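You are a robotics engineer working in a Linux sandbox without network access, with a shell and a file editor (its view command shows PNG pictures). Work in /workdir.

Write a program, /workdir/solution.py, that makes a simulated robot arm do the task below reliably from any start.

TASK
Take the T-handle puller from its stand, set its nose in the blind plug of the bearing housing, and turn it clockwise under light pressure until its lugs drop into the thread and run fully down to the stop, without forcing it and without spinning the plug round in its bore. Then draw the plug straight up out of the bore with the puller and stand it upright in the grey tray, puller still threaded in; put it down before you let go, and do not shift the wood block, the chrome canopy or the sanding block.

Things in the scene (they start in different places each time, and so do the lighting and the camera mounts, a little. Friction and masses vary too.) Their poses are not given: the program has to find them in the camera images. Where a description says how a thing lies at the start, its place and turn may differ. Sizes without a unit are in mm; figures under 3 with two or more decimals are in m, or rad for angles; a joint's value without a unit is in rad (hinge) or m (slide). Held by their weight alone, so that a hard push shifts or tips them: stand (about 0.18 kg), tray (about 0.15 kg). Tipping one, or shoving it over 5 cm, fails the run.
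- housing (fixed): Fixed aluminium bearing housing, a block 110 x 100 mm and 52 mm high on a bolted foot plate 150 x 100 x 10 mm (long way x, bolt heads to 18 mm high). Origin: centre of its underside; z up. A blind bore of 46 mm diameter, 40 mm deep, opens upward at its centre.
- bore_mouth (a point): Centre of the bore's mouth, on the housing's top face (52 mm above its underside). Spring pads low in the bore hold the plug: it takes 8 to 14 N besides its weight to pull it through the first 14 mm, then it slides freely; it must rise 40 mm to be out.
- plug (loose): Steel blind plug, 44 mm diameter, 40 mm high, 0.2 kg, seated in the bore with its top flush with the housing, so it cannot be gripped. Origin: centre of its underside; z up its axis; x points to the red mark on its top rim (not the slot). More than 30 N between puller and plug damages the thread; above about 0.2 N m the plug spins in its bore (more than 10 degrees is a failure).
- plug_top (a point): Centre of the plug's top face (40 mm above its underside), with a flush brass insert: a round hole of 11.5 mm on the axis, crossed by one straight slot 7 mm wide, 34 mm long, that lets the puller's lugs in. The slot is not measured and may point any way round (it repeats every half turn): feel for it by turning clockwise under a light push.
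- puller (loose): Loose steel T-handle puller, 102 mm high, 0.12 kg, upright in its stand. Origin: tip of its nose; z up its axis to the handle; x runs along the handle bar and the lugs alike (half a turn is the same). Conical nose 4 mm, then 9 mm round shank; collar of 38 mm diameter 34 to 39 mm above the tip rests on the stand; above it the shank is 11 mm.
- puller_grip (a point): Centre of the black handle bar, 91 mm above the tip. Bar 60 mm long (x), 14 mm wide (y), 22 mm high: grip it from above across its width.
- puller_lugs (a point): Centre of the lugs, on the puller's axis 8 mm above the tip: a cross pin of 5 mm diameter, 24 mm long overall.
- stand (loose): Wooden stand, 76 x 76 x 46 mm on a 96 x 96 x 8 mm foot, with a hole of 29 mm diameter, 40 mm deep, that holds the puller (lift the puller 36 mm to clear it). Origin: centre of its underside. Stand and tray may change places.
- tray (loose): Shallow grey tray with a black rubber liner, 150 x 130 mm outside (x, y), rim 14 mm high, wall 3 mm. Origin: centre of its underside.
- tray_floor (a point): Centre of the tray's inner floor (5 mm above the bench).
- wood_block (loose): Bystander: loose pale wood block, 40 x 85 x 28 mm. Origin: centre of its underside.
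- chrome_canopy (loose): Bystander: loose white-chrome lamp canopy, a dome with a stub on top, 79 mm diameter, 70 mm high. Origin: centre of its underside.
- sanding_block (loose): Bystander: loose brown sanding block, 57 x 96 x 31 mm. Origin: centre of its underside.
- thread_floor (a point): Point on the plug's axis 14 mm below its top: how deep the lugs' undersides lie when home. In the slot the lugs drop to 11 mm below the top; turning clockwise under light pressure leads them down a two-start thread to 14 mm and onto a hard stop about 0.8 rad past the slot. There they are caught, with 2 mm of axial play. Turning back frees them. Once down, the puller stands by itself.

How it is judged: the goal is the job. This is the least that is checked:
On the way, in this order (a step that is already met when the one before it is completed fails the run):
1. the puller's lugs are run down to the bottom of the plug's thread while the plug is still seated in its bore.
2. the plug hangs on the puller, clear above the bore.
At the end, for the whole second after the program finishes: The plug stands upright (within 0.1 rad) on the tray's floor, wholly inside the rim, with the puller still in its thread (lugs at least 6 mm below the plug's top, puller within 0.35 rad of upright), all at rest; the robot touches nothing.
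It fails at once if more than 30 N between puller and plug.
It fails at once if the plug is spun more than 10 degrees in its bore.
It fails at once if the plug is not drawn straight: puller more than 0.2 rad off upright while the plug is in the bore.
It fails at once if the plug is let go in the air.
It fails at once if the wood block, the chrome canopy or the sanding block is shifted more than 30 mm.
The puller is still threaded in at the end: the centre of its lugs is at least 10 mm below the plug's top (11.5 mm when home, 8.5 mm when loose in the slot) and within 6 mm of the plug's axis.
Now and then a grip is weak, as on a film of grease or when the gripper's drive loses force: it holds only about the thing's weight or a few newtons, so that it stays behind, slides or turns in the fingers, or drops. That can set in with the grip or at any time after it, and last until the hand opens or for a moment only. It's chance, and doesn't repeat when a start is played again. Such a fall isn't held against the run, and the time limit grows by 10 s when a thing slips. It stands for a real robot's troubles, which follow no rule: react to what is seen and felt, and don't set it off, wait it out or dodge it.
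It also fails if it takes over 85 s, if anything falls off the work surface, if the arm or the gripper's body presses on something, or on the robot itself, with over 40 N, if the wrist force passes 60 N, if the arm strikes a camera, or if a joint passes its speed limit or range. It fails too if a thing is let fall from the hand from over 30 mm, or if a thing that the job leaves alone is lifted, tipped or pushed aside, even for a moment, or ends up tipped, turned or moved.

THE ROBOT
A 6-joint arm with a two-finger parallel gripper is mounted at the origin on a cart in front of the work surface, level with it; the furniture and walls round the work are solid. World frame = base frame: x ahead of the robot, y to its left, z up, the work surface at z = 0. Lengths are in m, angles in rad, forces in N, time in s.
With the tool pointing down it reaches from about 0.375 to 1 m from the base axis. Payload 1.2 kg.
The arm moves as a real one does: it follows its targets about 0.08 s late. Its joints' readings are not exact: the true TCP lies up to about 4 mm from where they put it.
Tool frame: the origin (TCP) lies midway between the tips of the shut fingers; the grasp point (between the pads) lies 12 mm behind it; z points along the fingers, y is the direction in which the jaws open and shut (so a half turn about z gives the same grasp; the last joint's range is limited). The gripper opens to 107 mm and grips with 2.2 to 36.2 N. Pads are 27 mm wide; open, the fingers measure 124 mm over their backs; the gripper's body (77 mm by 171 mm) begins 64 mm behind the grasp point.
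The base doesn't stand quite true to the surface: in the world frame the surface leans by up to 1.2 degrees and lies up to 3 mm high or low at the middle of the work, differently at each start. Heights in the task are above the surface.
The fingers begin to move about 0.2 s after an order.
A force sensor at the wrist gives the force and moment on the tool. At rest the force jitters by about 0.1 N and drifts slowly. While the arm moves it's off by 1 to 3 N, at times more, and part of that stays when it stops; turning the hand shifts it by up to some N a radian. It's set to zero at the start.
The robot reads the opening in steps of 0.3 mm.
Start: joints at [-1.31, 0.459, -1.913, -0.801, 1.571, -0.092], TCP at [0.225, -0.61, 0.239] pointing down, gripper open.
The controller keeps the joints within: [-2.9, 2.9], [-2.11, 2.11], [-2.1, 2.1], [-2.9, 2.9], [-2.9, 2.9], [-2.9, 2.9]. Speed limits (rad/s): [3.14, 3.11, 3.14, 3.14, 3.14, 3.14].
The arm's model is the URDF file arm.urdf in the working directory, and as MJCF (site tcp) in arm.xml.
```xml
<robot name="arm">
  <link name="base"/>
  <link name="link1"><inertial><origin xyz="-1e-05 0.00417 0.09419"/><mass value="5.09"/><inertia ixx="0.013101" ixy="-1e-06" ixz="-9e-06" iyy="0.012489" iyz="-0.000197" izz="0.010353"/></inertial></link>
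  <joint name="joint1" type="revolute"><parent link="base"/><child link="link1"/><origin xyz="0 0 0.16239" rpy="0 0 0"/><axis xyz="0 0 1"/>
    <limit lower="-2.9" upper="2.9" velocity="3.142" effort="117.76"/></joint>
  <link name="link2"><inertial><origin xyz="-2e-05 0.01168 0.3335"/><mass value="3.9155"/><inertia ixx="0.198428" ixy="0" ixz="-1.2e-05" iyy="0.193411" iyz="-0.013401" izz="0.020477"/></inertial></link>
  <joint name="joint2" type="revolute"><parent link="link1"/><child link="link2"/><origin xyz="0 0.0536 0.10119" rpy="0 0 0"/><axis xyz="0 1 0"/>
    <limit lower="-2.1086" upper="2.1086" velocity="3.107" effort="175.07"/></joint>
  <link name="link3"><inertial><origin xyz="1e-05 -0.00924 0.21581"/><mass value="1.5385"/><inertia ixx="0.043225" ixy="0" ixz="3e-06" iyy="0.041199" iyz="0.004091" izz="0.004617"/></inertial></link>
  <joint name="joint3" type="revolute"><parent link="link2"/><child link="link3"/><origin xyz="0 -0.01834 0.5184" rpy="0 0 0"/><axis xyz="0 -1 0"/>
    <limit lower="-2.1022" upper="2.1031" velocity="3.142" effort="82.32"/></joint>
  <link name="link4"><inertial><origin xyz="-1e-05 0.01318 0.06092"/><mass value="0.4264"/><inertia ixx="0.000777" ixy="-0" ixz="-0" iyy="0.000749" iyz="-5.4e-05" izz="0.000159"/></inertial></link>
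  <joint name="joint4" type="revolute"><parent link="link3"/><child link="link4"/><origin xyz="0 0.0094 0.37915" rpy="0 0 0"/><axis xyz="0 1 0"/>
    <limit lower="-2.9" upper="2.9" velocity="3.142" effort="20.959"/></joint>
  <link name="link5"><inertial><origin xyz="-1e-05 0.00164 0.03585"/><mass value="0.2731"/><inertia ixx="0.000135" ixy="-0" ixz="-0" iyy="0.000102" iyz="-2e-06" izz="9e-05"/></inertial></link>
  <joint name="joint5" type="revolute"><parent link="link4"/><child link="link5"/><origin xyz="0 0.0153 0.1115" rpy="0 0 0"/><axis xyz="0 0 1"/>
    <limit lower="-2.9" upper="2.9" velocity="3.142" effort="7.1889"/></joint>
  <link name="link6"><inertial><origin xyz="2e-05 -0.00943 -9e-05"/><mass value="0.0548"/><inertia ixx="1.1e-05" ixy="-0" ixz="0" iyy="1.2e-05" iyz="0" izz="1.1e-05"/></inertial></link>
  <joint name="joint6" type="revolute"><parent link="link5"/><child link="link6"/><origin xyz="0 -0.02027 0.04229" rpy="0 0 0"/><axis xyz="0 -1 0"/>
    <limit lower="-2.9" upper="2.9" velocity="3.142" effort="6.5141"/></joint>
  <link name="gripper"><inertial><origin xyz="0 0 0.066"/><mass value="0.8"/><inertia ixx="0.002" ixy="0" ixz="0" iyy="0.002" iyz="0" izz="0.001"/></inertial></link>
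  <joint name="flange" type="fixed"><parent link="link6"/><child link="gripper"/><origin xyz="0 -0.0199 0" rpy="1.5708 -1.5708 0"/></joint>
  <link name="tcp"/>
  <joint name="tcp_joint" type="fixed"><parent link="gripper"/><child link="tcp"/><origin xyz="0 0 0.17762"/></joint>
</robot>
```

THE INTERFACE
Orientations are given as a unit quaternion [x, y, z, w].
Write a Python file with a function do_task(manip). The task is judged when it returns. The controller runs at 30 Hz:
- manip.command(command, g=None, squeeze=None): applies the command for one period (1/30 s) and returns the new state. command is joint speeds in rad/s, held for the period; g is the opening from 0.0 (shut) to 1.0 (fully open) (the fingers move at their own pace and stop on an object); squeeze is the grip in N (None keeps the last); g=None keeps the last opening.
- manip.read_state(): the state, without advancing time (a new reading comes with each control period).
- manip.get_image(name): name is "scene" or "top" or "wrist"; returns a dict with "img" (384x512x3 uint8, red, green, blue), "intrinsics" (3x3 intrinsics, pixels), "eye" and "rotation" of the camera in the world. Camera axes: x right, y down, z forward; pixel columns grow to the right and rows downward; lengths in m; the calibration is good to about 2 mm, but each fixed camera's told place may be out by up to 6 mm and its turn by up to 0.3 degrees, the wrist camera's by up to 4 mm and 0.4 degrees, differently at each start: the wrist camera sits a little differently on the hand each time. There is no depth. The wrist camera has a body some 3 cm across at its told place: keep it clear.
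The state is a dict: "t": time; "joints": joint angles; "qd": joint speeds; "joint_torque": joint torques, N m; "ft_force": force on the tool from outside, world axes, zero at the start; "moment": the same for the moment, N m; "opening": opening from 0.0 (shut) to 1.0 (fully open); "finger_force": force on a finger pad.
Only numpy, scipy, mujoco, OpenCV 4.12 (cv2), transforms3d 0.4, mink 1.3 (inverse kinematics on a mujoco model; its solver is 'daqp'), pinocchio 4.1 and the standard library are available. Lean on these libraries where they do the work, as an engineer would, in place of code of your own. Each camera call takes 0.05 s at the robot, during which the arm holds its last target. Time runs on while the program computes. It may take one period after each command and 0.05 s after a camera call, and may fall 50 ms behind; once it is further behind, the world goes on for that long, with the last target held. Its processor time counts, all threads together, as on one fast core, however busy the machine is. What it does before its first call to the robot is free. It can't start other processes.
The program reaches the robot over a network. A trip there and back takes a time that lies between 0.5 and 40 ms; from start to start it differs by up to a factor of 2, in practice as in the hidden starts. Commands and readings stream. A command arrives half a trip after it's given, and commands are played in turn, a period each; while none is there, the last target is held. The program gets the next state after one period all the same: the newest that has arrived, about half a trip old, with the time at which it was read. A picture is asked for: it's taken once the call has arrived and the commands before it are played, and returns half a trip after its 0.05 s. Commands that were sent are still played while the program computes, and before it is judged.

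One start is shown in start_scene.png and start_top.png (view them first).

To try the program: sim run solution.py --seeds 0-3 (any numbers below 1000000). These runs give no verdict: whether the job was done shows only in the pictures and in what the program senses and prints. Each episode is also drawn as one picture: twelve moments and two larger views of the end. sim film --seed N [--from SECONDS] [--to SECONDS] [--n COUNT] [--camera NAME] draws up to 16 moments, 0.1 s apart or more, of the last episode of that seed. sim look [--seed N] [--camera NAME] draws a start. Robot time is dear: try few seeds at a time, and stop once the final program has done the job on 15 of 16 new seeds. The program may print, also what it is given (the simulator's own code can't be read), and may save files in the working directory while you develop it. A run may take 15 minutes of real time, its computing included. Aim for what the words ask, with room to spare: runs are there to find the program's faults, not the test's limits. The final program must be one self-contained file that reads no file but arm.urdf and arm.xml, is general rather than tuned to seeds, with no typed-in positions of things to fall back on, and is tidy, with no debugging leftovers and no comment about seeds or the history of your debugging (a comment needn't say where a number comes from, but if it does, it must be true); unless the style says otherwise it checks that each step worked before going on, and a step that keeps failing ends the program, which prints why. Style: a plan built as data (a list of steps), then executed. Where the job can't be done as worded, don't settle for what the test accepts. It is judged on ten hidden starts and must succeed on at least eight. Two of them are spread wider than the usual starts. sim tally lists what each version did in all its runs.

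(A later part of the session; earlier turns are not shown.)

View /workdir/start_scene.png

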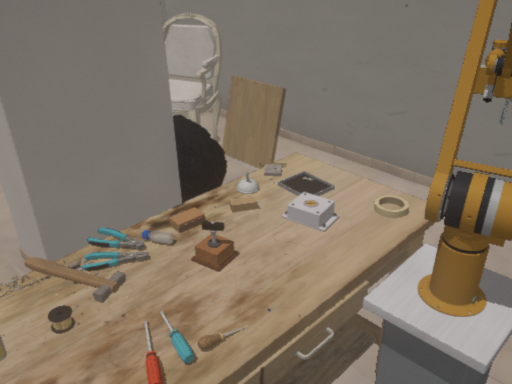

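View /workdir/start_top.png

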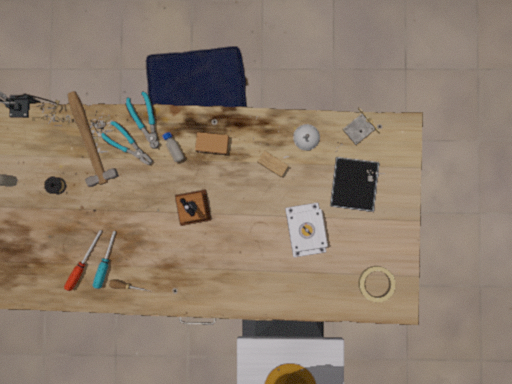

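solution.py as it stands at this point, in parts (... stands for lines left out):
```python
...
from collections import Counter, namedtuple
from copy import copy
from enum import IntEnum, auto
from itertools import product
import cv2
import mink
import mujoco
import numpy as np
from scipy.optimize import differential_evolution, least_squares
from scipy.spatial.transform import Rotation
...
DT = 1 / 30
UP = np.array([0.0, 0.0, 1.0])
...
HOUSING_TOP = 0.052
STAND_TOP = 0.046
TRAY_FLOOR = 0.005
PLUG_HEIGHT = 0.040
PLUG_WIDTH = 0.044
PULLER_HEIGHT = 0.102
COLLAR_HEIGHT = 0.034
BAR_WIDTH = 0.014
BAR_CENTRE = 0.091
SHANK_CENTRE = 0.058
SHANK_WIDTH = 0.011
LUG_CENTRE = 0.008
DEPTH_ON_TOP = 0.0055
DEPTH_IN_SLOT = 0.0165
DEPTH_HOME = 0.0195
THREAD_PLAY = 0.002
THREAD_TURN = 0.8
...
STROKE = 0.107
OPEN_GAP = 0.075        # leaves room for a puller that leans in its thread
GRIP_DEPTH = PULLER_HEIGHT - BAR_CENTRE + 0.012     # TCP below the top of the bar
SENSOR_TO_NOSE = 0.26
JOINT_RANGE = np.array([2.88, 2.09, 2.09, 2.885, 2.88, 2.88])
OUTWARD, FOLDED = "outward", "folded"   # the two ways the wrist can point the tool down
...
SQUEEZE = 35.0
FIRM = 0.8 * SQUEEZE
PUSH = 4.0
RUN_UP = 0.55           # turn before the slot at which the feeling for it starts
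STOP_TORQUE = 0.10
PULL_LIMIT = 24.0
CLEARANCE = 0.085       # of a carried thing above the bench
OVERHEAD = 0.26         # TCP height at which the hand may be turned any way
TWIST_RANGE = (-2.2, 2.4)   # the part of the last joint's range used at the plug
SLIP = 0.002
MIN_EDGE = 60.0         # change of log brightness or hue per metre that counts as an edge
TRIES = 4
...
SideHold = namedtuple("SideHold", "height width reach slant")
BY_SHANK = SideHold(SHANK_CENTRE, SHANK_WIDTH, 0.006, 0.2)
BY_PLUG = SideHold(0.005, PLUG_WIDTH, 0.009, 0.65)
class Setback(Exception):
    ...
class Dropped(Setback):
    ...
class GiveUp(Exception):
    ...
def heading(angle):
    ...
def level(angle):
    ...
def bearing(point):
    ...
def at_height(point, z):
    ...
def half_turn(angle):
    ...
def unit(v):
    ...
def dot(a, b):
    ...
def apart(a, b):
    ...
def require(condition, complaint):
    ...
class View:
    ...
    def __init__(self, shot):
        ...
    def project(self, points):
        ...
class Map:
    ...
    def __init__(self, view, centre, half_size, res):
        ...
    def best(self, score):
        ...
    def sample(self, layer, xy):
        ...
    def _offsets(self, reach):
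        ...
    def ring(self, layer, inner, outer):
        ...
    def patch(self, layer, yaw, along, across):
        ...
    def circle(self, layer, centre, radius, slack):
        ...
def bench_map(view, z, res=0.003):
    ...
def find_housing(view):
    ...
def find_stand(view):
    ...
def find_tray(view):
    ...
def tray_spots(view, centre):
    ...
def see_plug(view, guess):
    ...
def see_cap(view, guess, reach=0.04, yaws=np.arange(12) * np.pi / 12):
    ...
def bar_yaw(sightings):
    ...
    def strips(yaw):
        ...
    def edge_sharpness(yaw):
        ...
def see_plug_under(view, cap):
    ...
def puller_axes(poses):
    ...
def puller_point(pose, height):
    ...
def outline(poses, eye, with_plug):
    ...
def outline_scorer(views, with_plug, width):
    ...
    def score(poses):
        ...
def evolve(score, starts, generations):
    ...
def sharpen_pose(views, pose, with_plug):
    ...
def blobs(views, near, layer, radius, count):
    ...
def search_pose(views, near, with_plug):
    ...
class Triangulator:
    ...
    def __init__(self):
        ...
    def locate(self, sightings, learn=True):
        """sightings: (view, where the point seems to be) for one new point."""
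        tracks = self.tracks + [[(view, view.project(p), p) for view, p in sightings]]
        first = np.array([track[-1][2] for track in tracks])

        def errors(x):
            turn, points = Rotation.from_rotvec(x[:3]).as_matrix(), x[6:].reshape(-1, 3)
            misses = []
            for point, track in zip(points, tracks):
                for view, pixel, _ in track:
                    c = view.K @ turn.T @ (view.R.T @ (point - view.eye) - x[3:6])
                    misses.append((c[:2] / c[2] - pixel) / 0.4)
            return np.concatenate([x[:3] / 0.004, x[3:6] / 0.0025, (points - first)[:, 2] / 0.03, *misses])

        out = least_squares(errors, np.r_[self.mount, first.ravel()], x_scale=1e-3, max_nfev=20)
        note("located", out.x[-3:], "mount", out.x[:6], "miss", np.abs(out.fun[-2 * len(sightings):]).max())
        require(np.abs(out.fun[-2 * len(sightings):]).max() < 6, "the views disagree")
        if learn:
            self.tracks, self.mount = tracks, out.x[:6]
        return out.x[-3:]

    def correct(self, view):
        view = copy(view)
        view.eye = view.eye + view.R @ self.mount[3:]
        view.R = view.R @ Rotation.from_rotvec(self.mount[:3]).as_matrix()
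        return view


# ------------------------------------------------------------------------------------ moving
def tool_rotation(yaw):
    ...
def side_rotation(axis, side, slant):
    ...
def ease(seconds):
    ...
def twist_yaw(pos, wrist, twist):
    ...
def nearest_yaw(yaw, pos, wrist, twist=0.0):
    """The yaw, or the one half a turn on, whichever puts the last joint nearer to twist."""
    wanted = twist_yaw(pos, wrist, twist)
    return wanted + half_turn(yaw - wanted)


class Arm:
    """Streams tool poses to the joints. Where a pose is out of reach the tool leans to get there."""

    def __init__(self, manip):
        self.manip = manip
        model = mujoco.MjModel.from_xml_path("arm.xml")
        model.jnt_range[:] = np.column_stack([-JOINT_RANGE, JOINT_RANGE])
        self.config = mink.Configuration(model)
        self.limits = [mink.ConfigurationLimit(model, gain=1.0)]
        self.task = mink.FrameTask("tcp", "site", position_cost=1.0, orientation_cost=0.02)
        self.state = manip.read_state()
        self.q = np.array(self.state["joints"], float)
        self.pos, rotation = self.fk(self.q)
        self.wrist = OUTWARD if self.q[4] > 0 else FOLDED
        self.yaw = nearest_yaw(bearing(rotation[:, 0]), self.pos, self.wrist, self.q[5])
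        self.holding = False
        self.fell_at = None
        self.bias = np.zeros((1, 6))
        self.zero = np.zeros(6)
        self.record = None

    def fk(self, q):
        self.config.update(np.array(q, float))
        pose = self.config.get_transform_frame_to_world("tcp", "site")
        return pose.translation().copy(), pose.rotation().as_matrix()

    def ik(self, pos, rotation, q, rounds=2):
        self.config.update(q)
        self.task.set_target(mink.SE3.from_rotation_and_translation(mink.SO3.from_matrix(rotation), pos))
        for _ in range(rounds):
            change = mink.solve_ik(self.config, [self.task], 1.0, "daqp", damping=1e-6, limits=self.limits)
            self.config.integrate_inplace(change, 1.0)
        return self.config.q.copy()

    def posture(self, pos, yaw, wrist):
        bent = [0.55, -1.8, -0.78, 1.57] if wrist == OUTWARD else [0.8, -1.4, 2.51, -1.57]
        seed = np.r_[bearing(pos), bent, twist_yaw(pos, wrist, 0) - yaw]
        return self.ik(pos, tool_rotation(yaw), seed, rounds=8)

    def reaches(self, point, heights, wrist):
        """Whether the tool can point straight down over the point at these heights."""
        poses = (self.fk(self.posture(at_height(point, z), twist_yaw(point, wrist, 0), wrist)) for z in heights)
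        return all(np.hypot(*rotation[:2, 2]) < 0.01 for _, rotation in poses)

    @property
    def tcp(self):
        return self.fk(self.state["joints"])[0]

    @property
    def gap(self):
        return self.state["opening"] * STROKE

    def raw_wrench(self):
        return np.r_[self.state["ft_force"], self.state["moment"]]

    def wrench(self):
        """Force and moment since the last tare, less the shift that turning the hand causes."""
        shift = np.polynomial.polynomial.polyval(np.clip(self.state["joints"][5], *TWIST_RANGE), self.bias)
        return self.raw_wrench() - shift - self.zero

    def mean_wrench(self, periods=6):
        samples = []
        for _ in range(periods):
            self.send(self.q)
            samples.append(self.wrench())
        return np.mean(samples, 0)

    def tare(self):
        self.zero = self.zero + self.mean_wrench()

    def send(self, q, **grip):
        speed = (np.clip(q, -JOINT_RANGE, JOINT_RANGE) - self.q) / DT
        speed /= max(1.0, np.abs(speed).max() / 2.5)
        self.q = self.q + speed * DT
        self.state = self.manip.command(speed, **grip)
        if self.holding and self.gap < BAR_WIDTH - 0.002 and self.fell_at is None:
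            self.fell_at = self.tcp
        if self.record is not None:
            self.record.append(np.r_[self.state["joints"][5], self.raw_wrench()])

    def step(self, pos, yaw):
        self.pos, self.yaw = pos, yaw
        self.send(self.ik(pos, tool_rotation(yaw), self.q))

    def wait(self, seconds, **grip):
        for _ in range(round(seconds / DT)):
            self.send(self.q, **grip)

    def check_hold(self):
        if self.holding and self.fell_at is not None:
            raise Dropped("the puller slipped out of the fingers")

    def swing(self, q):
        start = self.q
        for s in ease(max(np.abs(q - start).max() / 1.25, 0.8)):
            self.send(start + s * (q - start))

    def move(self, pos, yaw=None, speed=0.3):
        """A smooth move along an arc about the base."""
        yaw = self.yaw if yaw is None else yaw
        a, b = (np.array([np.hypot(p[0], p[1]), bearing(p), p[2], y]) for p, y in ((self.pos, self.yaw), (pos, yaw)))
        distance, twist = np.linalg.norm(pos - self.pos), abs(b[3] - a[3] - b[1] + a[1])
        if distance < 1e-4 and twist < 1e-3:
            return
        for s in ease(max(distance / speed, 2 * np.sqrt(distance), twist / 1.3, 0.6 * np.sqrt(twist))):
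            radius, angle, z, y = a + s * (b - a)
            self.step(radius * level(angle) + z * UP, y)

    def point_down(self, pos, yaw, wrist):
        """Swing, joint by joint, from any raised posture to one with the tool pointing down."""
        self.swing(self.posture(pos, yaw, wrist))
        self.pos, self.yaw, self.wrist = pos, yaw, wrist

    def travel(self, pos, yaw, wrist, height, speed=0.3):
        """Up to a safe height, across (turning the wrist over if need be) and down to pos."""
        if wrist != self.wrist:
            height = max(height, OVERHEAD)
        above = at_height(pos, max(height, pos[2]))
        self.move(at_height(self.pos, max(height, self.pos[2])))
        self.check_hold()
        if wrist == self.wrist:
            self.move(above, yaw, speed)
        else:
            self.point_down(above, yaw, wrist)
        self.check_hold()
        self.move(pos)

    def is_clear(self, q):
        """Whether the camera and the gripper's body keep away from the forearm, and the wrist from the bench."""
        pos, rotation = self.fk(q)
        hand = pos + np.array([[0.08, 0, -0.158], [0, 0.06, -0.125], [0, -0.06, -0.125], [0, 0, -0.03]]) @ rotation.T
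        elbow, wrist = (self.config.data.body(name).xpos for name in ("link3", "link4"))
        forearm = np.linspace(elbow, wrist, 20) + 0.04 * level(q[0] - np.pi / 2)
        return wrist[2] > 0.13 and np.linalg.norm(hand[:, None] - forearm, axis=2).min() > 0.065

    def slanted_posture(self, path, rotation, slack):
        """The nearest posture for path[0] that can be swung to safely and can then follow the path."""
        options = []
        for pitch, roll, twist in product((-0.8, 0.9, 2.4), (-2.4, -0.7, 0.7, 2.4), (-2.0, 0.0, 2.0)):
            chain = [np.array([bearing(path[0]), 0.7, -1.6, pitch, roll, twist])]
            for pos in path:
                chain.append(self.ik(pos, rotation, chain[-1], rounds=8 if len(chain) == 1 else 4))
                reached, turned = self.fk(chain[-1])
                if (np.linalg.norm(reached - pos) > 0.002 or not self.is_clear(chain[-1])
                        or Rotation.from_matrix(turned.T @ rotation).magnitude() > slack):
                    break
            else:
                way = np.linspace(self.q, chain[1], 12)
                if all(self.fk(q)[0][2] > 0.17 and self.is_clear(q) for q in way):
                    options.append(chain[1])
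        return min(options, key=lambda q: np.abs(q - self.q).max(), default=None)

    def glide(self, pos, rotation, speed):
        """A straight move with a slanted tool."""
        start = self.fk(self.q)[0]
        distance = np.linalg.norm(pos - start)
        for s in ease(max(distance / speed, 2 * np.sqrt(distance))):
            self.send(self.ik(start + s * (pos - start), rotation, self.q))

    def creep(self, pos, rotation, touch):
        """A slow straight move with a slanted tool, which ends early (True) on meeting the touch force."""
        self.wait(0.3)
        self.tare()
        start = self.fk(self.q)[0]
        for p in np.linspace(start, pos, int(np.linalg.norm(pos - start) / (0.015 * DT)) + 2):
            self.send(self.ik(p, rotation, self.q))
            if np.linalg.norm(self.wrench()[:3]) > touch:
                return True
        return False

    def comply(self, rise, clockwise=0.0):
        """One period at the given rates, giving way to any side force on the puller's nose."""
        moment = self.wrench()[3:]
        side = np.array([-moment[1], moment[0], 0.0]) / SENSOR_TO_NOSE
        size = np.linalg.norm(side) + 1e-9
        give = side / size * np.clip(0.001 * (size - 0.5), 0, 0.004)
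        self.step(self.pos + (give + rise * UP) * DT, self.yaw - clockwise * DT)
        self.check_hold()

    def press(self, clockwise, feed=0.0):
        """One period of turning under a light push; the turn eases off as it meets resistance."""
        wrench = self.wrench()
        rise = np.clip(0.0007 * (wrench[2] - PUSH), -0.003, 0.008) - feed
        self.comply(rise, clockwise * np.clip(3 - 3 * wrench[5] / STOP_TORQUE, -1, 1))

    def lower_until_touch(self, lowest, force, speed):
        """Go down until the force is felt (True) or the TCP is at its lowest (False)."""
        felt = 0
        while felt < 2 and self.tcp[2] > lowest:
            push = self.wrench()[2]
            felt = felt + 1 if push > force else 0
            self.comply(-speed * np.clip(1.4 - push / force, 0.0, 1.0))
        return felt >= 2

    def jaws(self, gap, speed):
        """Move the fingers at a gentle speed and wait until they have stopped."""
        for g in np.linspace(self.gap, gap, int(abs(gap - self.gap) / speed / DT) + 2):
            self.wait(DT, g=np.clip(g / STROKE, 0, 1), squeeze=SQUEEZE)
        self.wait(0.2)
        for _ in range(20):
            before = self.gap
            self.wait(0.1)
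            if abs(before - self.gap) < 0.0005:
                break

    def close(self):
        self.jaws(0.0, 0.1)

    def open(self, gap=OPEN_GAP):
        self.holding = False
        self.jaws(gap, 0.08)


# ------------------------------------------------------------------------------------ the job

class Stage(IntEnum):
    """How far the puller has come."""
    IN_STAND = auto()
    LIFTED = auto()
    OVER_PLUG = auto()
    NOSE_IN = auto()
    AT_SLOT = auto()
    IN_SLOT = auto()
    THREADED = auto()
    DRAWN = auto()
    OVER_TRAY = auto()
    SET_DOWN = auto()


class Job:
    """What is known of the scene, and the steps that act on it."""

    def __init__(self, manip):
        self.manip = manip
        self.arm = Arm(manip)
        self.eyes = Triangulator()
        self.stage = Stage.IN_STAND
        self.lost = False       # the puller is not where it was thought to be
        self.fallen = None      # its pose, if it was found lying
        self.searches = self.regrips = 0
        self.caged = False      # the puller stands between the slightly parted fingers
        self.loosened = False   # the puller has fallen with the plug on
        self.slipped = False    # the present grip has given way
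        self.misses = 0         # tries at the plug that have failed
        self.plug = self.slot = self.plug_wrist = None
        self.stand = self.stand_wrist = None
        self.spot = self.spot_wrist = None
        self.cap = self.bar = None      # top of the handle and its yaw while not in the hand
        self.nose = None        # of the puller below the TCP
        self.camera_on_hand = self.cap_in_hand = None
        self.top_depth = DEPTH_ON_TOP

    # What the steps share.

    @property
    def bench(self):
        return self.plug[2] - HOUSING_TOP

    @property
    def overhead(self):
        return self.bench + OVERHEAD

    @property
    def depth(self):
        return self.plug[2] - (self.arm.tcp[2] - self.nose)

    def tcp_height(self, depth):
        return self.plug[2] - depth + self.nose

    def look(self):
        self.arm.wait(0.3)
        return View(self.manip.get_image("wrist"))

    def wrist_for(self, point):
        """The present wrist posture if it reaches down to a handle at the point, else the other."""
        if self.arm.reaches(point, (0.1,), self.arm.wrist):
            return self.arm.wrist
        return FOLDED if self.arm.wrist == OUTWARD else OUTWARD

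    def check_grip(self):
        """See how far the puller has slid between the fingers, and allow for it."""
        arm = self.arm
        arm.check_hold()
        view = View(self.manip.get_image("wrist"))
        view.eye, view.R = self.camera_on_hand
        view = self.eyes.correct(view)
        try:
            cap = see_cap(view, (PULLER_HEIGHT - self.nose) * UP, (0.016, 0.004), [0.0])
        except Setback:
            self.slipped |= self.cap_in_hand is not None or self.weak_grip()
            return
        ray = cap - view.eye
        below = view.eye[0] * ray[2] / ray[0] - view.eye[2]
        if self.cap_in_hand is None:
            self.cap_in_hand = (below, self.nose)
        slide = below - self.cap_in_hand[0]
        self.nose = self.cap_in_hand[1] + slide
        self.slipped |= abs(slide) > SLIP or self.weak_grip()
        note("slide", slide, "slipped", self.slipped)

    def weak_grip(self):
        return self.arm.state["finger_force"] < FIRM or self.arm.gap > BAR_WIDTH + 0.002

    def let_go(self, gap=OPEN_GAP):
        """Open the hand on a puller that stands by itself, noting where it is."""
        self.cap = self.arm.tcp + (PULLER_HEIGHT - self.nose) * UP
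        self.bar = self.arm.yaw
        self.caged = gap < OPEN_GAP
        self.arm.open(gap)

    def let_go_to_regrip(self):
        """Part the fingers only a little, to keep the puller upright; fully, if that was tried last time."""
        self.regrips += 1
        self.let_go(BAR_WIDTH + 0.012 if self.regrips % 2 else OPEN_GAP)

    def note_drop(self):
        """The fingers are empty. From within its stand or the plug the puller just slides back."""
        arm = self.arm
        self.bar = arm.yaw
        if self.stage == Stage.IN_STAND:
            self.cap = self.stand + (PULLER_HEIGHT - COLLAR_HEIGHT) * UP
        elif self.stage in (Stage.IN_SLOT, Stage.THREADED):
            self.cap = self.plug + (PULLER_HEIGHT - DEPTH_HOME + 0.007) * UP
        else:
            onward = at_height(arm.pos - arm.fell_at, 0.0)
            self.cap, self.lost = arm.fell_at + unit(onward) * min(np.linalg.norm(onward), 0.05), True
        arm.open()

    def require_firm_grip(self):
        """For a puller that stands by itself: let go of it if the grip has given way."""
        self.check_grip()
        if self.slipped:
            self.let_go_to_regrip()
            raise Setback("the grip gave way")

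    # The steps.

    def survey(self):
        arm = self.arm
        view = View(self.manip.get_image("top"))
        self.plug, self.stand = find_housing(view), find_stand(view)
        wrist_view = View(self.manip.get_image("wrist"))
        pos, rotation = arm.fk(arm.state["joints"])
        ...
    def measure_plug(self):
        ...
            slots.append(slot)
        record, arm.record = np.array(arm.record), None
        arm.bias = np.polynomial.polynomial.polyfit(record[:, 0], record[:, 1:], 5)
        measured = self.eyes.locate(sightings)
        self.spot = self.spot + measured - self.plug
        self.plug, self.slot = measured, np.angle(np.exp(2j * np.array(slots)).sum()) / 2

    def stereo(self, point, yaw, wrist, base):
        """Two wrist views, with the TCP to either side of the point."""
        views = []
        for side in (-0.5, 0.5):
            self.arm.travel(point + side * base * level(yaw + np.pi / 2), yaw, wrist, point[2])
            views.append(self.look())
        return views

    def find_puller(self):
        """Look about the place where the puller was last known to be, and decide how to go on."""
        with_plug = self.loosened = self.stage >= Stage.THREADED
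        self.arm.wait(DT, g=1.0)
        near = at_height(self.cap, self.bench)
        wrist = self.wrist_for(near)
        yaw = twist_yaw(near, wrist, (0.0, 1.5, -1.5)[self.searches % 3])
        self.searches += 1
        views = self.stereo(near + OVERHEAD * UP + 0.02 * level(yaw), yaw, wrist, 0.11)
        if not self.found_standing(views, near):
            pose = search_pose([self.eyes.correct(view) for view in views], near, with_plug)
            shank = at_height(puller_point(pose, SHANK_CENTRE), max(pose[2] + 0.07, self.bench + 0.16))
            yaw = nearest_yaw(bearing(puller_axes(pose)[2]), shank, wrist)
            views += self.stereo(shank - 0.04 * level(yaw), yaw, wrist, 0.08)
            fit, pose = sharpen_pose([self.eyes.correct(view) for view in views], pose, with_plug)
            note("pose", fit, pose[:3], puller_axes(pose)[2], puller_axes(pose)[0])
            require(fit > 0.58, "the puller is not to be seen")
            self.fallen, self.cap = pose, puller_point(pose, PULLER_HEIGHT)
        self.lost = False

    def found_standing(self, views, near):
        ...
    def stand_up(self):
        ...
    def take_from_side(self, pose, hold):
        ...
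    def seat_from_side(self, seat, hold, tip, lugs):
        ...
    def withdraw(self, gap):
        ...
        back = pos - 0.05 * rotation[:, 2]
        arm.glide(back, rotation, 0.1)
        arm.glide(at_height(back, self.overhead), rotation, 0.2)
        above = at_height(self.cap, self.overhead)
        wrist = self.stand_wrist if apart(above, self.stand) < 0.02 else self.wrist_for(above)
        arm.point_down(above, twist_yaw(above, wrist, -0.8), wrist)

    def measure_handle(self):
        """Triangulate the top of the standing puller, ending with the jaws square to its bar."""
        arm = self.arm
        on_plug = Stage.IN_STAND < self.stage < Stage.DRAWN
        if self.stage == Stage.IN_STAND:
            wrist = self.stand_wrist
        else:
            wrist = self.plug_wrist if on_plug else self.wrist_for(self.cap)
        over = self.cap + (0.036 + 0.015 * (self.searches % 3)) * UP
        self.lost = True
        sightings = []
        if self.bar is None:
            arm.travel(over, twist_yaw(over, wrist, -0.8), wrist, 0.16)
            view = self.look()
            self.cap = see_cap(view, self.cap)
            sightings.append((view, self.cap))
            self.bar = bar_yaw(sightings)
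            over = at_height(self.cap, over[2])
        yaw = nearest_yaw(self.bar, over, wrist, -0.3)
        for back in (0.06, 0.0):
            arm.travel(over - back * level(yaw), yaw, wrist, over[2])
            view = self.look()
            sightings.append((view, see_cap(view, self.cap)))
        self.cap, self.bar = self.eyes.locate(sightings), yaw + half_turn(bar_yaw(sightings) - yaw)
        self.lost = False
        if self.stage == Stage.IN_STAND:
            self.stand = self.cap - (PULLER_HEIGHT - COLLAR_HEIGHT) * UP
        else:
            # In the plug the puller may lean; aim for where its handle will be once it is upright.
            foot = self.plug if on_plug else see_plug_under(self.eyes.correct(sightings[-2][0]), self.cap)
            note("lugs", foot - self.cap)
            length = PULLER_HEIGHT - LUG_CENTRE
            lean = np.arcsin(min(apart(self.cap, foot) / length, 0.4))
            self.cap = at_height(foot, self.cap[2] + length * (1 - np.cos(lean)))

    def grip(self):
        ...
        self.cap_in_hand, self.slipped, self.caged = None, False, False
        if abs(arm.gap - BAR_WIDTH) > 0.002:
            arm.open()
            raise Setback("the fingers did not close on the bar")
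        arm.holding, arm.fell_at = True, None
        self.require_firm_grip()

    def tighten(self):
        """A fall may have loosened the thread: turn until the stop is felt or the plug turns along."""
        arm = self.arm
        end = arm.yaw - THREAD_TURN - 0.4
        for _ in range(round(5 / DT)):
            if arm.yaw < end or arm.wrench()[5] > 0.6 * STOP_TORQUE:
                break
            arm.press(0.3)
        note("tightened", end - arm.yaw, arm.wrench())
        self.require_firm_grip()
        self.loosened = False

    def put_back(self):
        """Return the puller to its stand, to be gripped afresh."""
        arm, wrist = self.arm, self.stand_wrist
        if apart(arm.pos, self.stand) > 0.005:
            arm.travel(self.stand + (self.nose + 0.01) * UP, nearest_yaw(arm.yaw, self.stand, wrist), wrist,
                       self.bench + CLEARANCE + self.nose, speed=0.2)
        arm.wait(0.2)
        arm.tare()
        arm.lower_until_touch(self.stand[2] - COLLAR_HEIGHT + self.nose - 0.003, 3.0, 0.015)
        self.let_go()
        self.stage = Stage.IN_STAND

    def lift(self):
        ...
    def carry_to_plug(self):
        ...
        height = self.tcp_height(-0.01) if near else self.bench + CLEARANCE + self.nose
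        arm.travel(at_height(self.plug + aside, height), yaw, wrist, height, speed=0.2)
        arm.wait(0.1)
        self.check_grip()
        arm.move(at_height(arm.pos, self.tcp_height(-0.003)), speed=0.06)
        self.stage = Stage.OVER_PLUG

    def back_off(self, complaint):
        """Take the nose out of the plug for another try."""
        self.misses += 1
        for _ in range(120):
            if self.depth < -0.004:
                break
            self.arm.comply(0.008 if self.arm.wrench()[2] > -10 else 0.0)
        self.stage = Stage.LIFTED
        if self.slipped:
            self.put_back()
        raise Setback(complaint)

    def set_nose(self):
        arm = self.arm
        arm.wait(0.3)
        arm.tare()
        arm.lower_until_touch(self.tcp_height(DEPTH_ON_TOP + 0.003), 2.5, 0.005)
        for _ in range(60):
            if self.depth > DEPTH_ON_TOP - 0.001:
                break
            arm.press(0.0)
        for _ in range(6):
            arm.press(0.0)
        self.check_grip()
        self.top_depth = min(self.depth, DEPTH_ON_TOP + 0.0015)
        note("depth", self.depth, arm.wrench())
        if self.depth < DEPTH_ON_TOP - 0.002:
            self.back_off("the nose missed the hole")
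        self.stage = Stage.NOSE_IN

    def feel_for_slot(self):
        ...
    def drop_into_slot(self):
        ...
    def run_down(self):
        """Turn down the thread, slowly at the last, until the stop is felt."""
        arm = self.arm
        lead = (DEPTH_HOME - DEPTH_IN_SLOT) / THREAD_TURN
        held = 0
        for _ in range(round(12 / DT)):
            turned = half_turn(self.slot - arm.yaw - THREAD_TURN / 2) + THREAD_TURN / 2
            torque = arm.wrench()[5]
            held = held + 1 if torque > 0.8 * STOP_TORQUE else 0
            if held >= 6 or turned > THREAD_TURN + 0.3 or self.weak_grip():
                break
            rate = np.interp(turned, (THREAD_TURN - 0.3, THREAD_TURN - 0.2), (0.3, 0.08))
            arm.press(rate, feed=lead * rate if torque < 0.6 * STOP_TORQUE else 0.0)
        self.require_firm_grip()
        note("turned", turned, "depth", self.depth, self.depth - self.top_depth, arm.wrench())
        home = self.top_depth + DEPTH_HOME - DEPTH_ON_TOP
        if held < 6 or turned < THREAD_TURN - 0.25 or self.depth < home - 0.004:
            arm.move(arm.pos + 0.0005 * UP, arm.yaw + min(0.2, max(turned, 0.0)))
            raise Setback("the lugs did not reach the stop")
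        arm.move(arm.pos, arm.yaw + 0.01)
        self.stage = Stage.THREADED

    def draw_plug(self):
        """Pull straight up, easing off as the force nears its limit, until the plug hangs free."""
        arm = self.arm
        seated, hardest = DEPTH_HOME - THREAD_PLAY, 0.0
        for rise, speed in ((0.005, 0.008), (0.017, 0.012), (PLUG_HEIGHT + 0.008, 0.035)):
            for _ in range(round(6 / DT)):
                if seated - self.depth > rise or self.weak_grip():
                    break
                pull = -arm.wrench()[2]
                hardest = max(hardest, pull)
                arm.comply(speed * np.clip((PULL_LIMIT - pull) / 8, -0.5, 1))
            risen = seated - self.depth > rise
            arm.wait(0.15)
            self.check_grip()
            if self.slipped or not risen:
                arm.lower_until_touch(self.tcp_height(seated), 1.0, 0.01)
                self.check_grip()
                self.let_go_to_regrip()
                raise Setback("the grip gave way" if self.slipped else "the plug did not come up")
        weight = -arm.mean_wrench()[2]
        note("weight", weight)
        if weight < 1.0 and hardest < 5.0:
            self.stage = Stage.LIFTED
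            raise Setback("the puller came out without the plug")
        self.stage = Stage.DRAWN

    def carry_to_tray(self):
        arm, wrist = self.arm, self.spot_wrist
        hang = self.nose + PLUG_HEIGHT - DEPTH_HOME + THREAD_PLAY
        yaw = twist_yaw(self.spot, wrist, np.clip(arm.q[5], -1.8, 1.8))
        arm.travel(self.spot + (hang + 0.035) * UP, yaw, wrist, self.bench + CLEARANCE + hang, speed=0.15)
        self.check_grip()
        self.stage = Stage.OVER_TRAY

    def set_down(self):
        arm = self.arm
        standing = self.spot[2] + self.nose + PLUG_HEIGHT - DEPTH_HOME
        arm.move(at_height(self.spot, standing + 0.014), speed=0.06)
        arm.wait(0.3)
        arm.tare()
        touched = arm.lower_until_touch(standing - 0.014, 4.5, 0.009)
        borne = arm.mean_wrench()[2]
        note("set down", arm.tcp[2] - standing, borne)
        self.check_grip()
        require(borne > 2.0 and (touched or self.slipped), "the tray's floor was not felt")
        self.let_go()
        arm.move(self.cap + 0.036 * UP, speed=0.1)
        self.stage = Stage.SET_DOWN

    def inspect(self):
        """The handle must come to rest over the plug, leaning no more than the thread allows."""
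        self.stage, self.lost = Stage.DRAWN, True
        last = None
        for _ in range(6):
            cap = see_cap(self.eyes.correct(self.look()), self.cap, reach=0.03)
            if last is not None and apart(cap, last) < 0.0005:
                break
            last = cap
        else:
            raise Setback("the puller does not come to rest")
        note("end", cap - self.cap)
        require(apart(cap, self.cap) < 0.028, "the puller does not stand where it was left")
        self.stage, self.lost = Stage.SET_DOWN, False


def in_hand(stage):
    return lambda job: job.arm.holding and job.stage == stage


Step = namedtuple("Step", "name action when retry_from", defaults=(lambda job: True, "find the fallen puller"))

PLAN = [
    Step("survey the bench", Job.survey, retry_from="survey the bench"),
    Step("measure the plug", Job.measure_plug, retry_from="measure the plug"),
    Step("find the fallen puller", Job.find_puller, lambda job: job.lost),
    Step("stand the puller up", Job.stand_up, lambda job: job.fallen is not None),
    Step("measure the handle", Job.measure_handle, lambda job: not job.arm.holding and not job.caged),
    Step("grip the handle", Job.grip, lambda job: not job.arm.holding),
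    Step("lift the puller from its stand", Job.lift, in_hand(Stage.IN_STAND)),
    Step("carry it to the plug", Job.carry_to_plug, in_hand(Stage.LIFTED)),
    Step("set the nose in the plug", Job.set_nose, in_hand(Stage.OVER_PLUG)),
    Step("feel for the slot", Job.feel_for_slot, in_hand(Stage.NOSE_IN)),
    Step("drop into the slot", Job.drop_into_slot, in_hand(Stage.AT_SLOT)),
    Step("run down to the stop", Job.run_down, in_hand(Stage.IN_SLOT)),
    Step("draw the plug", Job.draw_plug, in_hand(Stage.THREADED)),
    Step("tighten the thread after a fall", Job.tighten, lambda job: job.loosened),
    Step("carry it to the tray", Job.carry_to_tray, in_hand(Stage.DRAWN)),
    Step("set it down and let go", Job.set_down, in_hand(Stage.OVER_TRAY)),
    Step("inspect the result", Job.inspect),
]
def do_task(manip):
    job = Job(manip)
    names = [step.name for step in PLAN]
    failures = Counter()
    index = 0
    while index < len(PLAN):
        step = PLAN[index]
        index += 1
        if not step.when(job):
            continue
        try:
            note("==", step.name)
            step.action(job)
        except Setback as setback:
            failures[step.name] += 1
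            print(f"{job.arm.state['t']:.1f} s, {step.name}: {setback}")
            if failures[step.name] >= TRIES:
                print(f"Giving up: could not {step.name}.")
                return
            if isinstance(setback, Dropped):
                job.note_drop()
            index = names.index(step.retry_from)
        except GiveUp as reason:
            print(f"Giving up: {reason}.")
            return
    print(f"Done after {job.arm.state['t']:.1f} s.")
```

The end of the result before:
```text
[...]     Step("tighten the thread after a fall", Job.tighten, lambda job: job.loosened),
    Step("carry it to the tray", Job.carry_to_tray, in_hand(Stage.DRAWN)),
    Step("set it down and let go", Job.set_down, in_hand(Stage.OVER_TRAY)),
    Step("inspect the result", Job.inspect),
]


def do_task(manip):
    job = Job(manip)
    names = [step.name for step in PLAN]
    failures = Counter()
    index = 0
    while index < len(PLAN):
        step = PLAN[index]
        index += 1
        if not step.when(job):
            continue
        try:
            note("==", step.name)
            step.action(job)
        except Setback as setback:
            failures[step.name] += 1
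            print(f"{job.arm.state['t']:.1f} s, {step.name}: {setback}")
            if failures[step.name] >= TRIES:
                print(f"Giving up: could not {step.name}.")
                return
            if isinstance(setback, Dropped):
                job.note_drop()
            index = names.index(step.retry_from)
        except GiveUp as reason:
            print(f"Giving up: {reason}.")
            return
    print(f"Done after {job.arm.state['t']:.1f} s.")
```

```bash
cd /workdir; cp solution.py dev/solution_notes.py; python3 - <<'E'
import re
exec(open('dev/ed.py').read())
s=re.sub(r'(?m)^ *note\(.*\n','',s)
s=s.replace("note_drop","after_drop")
rep('''fully, if that was tried last time."""
        self.regrips += 1
        self.let_go(BAR_WIDTH + 0.012 if self.regrips % 2 else OPEN_GAP)''','''fully, if that has not helped."""
        self.regrips += 1
        self.let_go(BAR_WIDTH + 0.012 if self.regrips % 3 else OPEN_GAP)''')
def cut(a,b):
    global s
    i=s.index(a); j=s.index(b,i); t=s[i:j]; s=s[:i]+s[j:]; return t
fall=cut("    def after_drop(","    def require_firm_grip")+cut("    def stereo(","    def measure_handle")+cut("    def tighten(","    def put_back")
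undo=cut("    def put_back(","    def lift(")+cut("    def back_off(","    def set_nose")
rep("    # The steps.\n\n",undo+"    # The steps of an untroubled run.\n\n")
rep("\n\ndef in_hand(stage):","\n    # The steps that follow a fall.\n\n"+fall+"\ndef in_hand(stage):")
for name,doc in (("survey","Find the things roughly from above, and choose wrist postures that need few turnovers."),
                 ("grip","Close on the bar across its width."),
                 ("lift","Lift the puller clear of its stand, watching that it comes along."),
                 ("set_nose","Lower the nose into the hole until the lugs rest on the plug's top."),
                 ("carry_to_tray","Carry the plug over everything on the bench to its place in the tray."),
                 ("set_down","Lower the plug until the tray bears it; only then let go.")):
    rep(f"    def {name}(self):\n",f'    def {name}(self):\n        """{doc}"""\n')
rep('''        arm.move(arm.pos, arm.yaw + 0.01)
''','''        self.report(f"stop felt {turned:.2f} rad past the slot at {torque:.2f} N m, "
                    f"lugs {1000 * (self.depth - self.top_depth):.1f} mm down")
        arm.move(arm.pos, arm.yaw + 0.01)
''')
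rep('''without the plug")
''','''without the plug")
        self.report(f"plug drawn with {hardest:.0f} N, {weight:.1f} N hanging")
''')
rep('''        require(apart(cap, self.cap) < 0.028, "the puller does not stand where it was left")
''','''        lean = apart(cap, self.cap) / (PULLER_HEIGHT - LUG_CENTRE)
        require(lean < 0.3, "the puller does not stand where it was left")
        self.report(f"the plug stands in the tray, the puller leaning {lean:.2f} rad")
''')
rep('''    def look(self):''','''    def report(self, text):
        print(f"{self.arm.state['t']:5.1f} s  {text}")

    def look(self):''')
rep('''print(f"{job.arm.state['t']:.1f} s, {step.name}: {setback}")''','''job.report(f"{step.name}: {setback}")''')
rep('print(f"Giving up: could not {step.name}.")','job.report(f"giving up: could not {step.name}")')
rep('print(f"Giving up: {reason}.")','job.report(f"giving up: {reason}")')
rep('''    print(f"Done after {job.arm.state['t']:.1f} s.")\n''','')
rep("    OVER_TRAY = auto()\n    SET_DOWN = auto()\n","    OVER_TRAY = auto()\n")
rep("        self.stage = Stage.SET_DOWN\n","        self.stage = Stage.DRAWN\n")
rep("        self.stage, self.lost = Stage.DRAWN, True\n","        self.lost = True\n")
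rep("        self.stage, self.lost = Stage.SET_DOWN, False\n","        self.lost = False\n")
rep('''        """sightings: (view, where the point seems to be) for one new point."""''','''        """A new point from (view, where it seems to be) pairs; with learn, they also refine the mounting."""''')
rep('''    def correct(self, view):
''','''    def correct(self, view):
        """The view with its camera where it really sits."""
''')
save()
E
python3 -m pyflakes solution.py 2>/dev/null; awk 'length>120' solution.py; wc -l solution.py; grep -n "note\|seed" solution.py; sim run solution.py --seeds 1001-1004
```

```text
1308 solution.py
379:                                 vectorized=True, updating="deferred", seed=0)
522:        seed = np.r_[bearing(pos), bent, twist_yaw(pos, wrist, 0) - yaw]
523:        return self.ik(pos, tool_rotation(yaw), seed, rounds=8)
seed 1001: ran (44.73 s, 0.44 s of it while the program computed)
  peaks (forces smoothed over 0.04 s; joint_speed as a share of its limit): {'wrist_N': 11.76, 'joint_speed': 0.76}
  printed:
     31.6 s  stop felt 0.85 rad past the slot at 0.09 N m, lugs 13.9 mm down
     35.4 s  plug drawn with 11 N, 2.4 N hanging
     43.4 s  the plug stands in the tray, the puller leaning 0.19 rad
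seed 1002: ran (44.68 s, 0.37 s of it while the program computed)
  peaks (forces smoothed over 0.04 s; joint_speed as a share of its limit): {'wrist_N': 12.05, 'joint_speed': 0.76}
  printed:
     31.6 s  stop felt 0.85 rad past the slot at 0.11 N m, lugs 14.1 mm down
     35.4 s  plug drawn with 12 N, 2.7 N hanging
     43.3 s  the plug stands in the tray, the puller leaning 0.14 rad
seed 1003: ran (44.16 s, 0.39 s of it while the program computed)
  peaks (forces smoothed over 0.04 s; joint_speed as a share of its limit): {'wrist_N': 12.34, 'joint_speed': 0.76}
  printed:
     31.4 s  stop felt 0.84 rad past the slot at 0.10 N m, lugs 14.0 mm down
     35.1 s  plug drawn with 11 N, 2.3 N hanging
     42.8 s  the plug stands in the tray, the puller leaning 0.17 rad
seed 1004: ran (45.22 s, 0.41 s of it while the program computed)
  peaks (forces smoothed over 0.04 s; joint_speed as a share of its limit): {'wrist_N': 12.91, 'joint_speed': 0.76}
  printed:
     32.0 s  stop felt 0.85 rad past the slot at 0.09 N m, lugs 13.8 mm down
     35.8 s  plug drawn with 12 N, 2.0 N hanging
     43.8 s  the plug stands in the tray, the puller leaning 0.17 rad
seed 1001 drawn, picture: /workdir/pics/film_30_1001.png
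seed 1002 drawn, picture: /workdir/pics/film_30_1002.png
seed 1003 drawn, picture: /workdir/pics/film_30_1003.png
seed 1004 drawn, picture: /workdir/pics/film_30_1004.png
4 run
```

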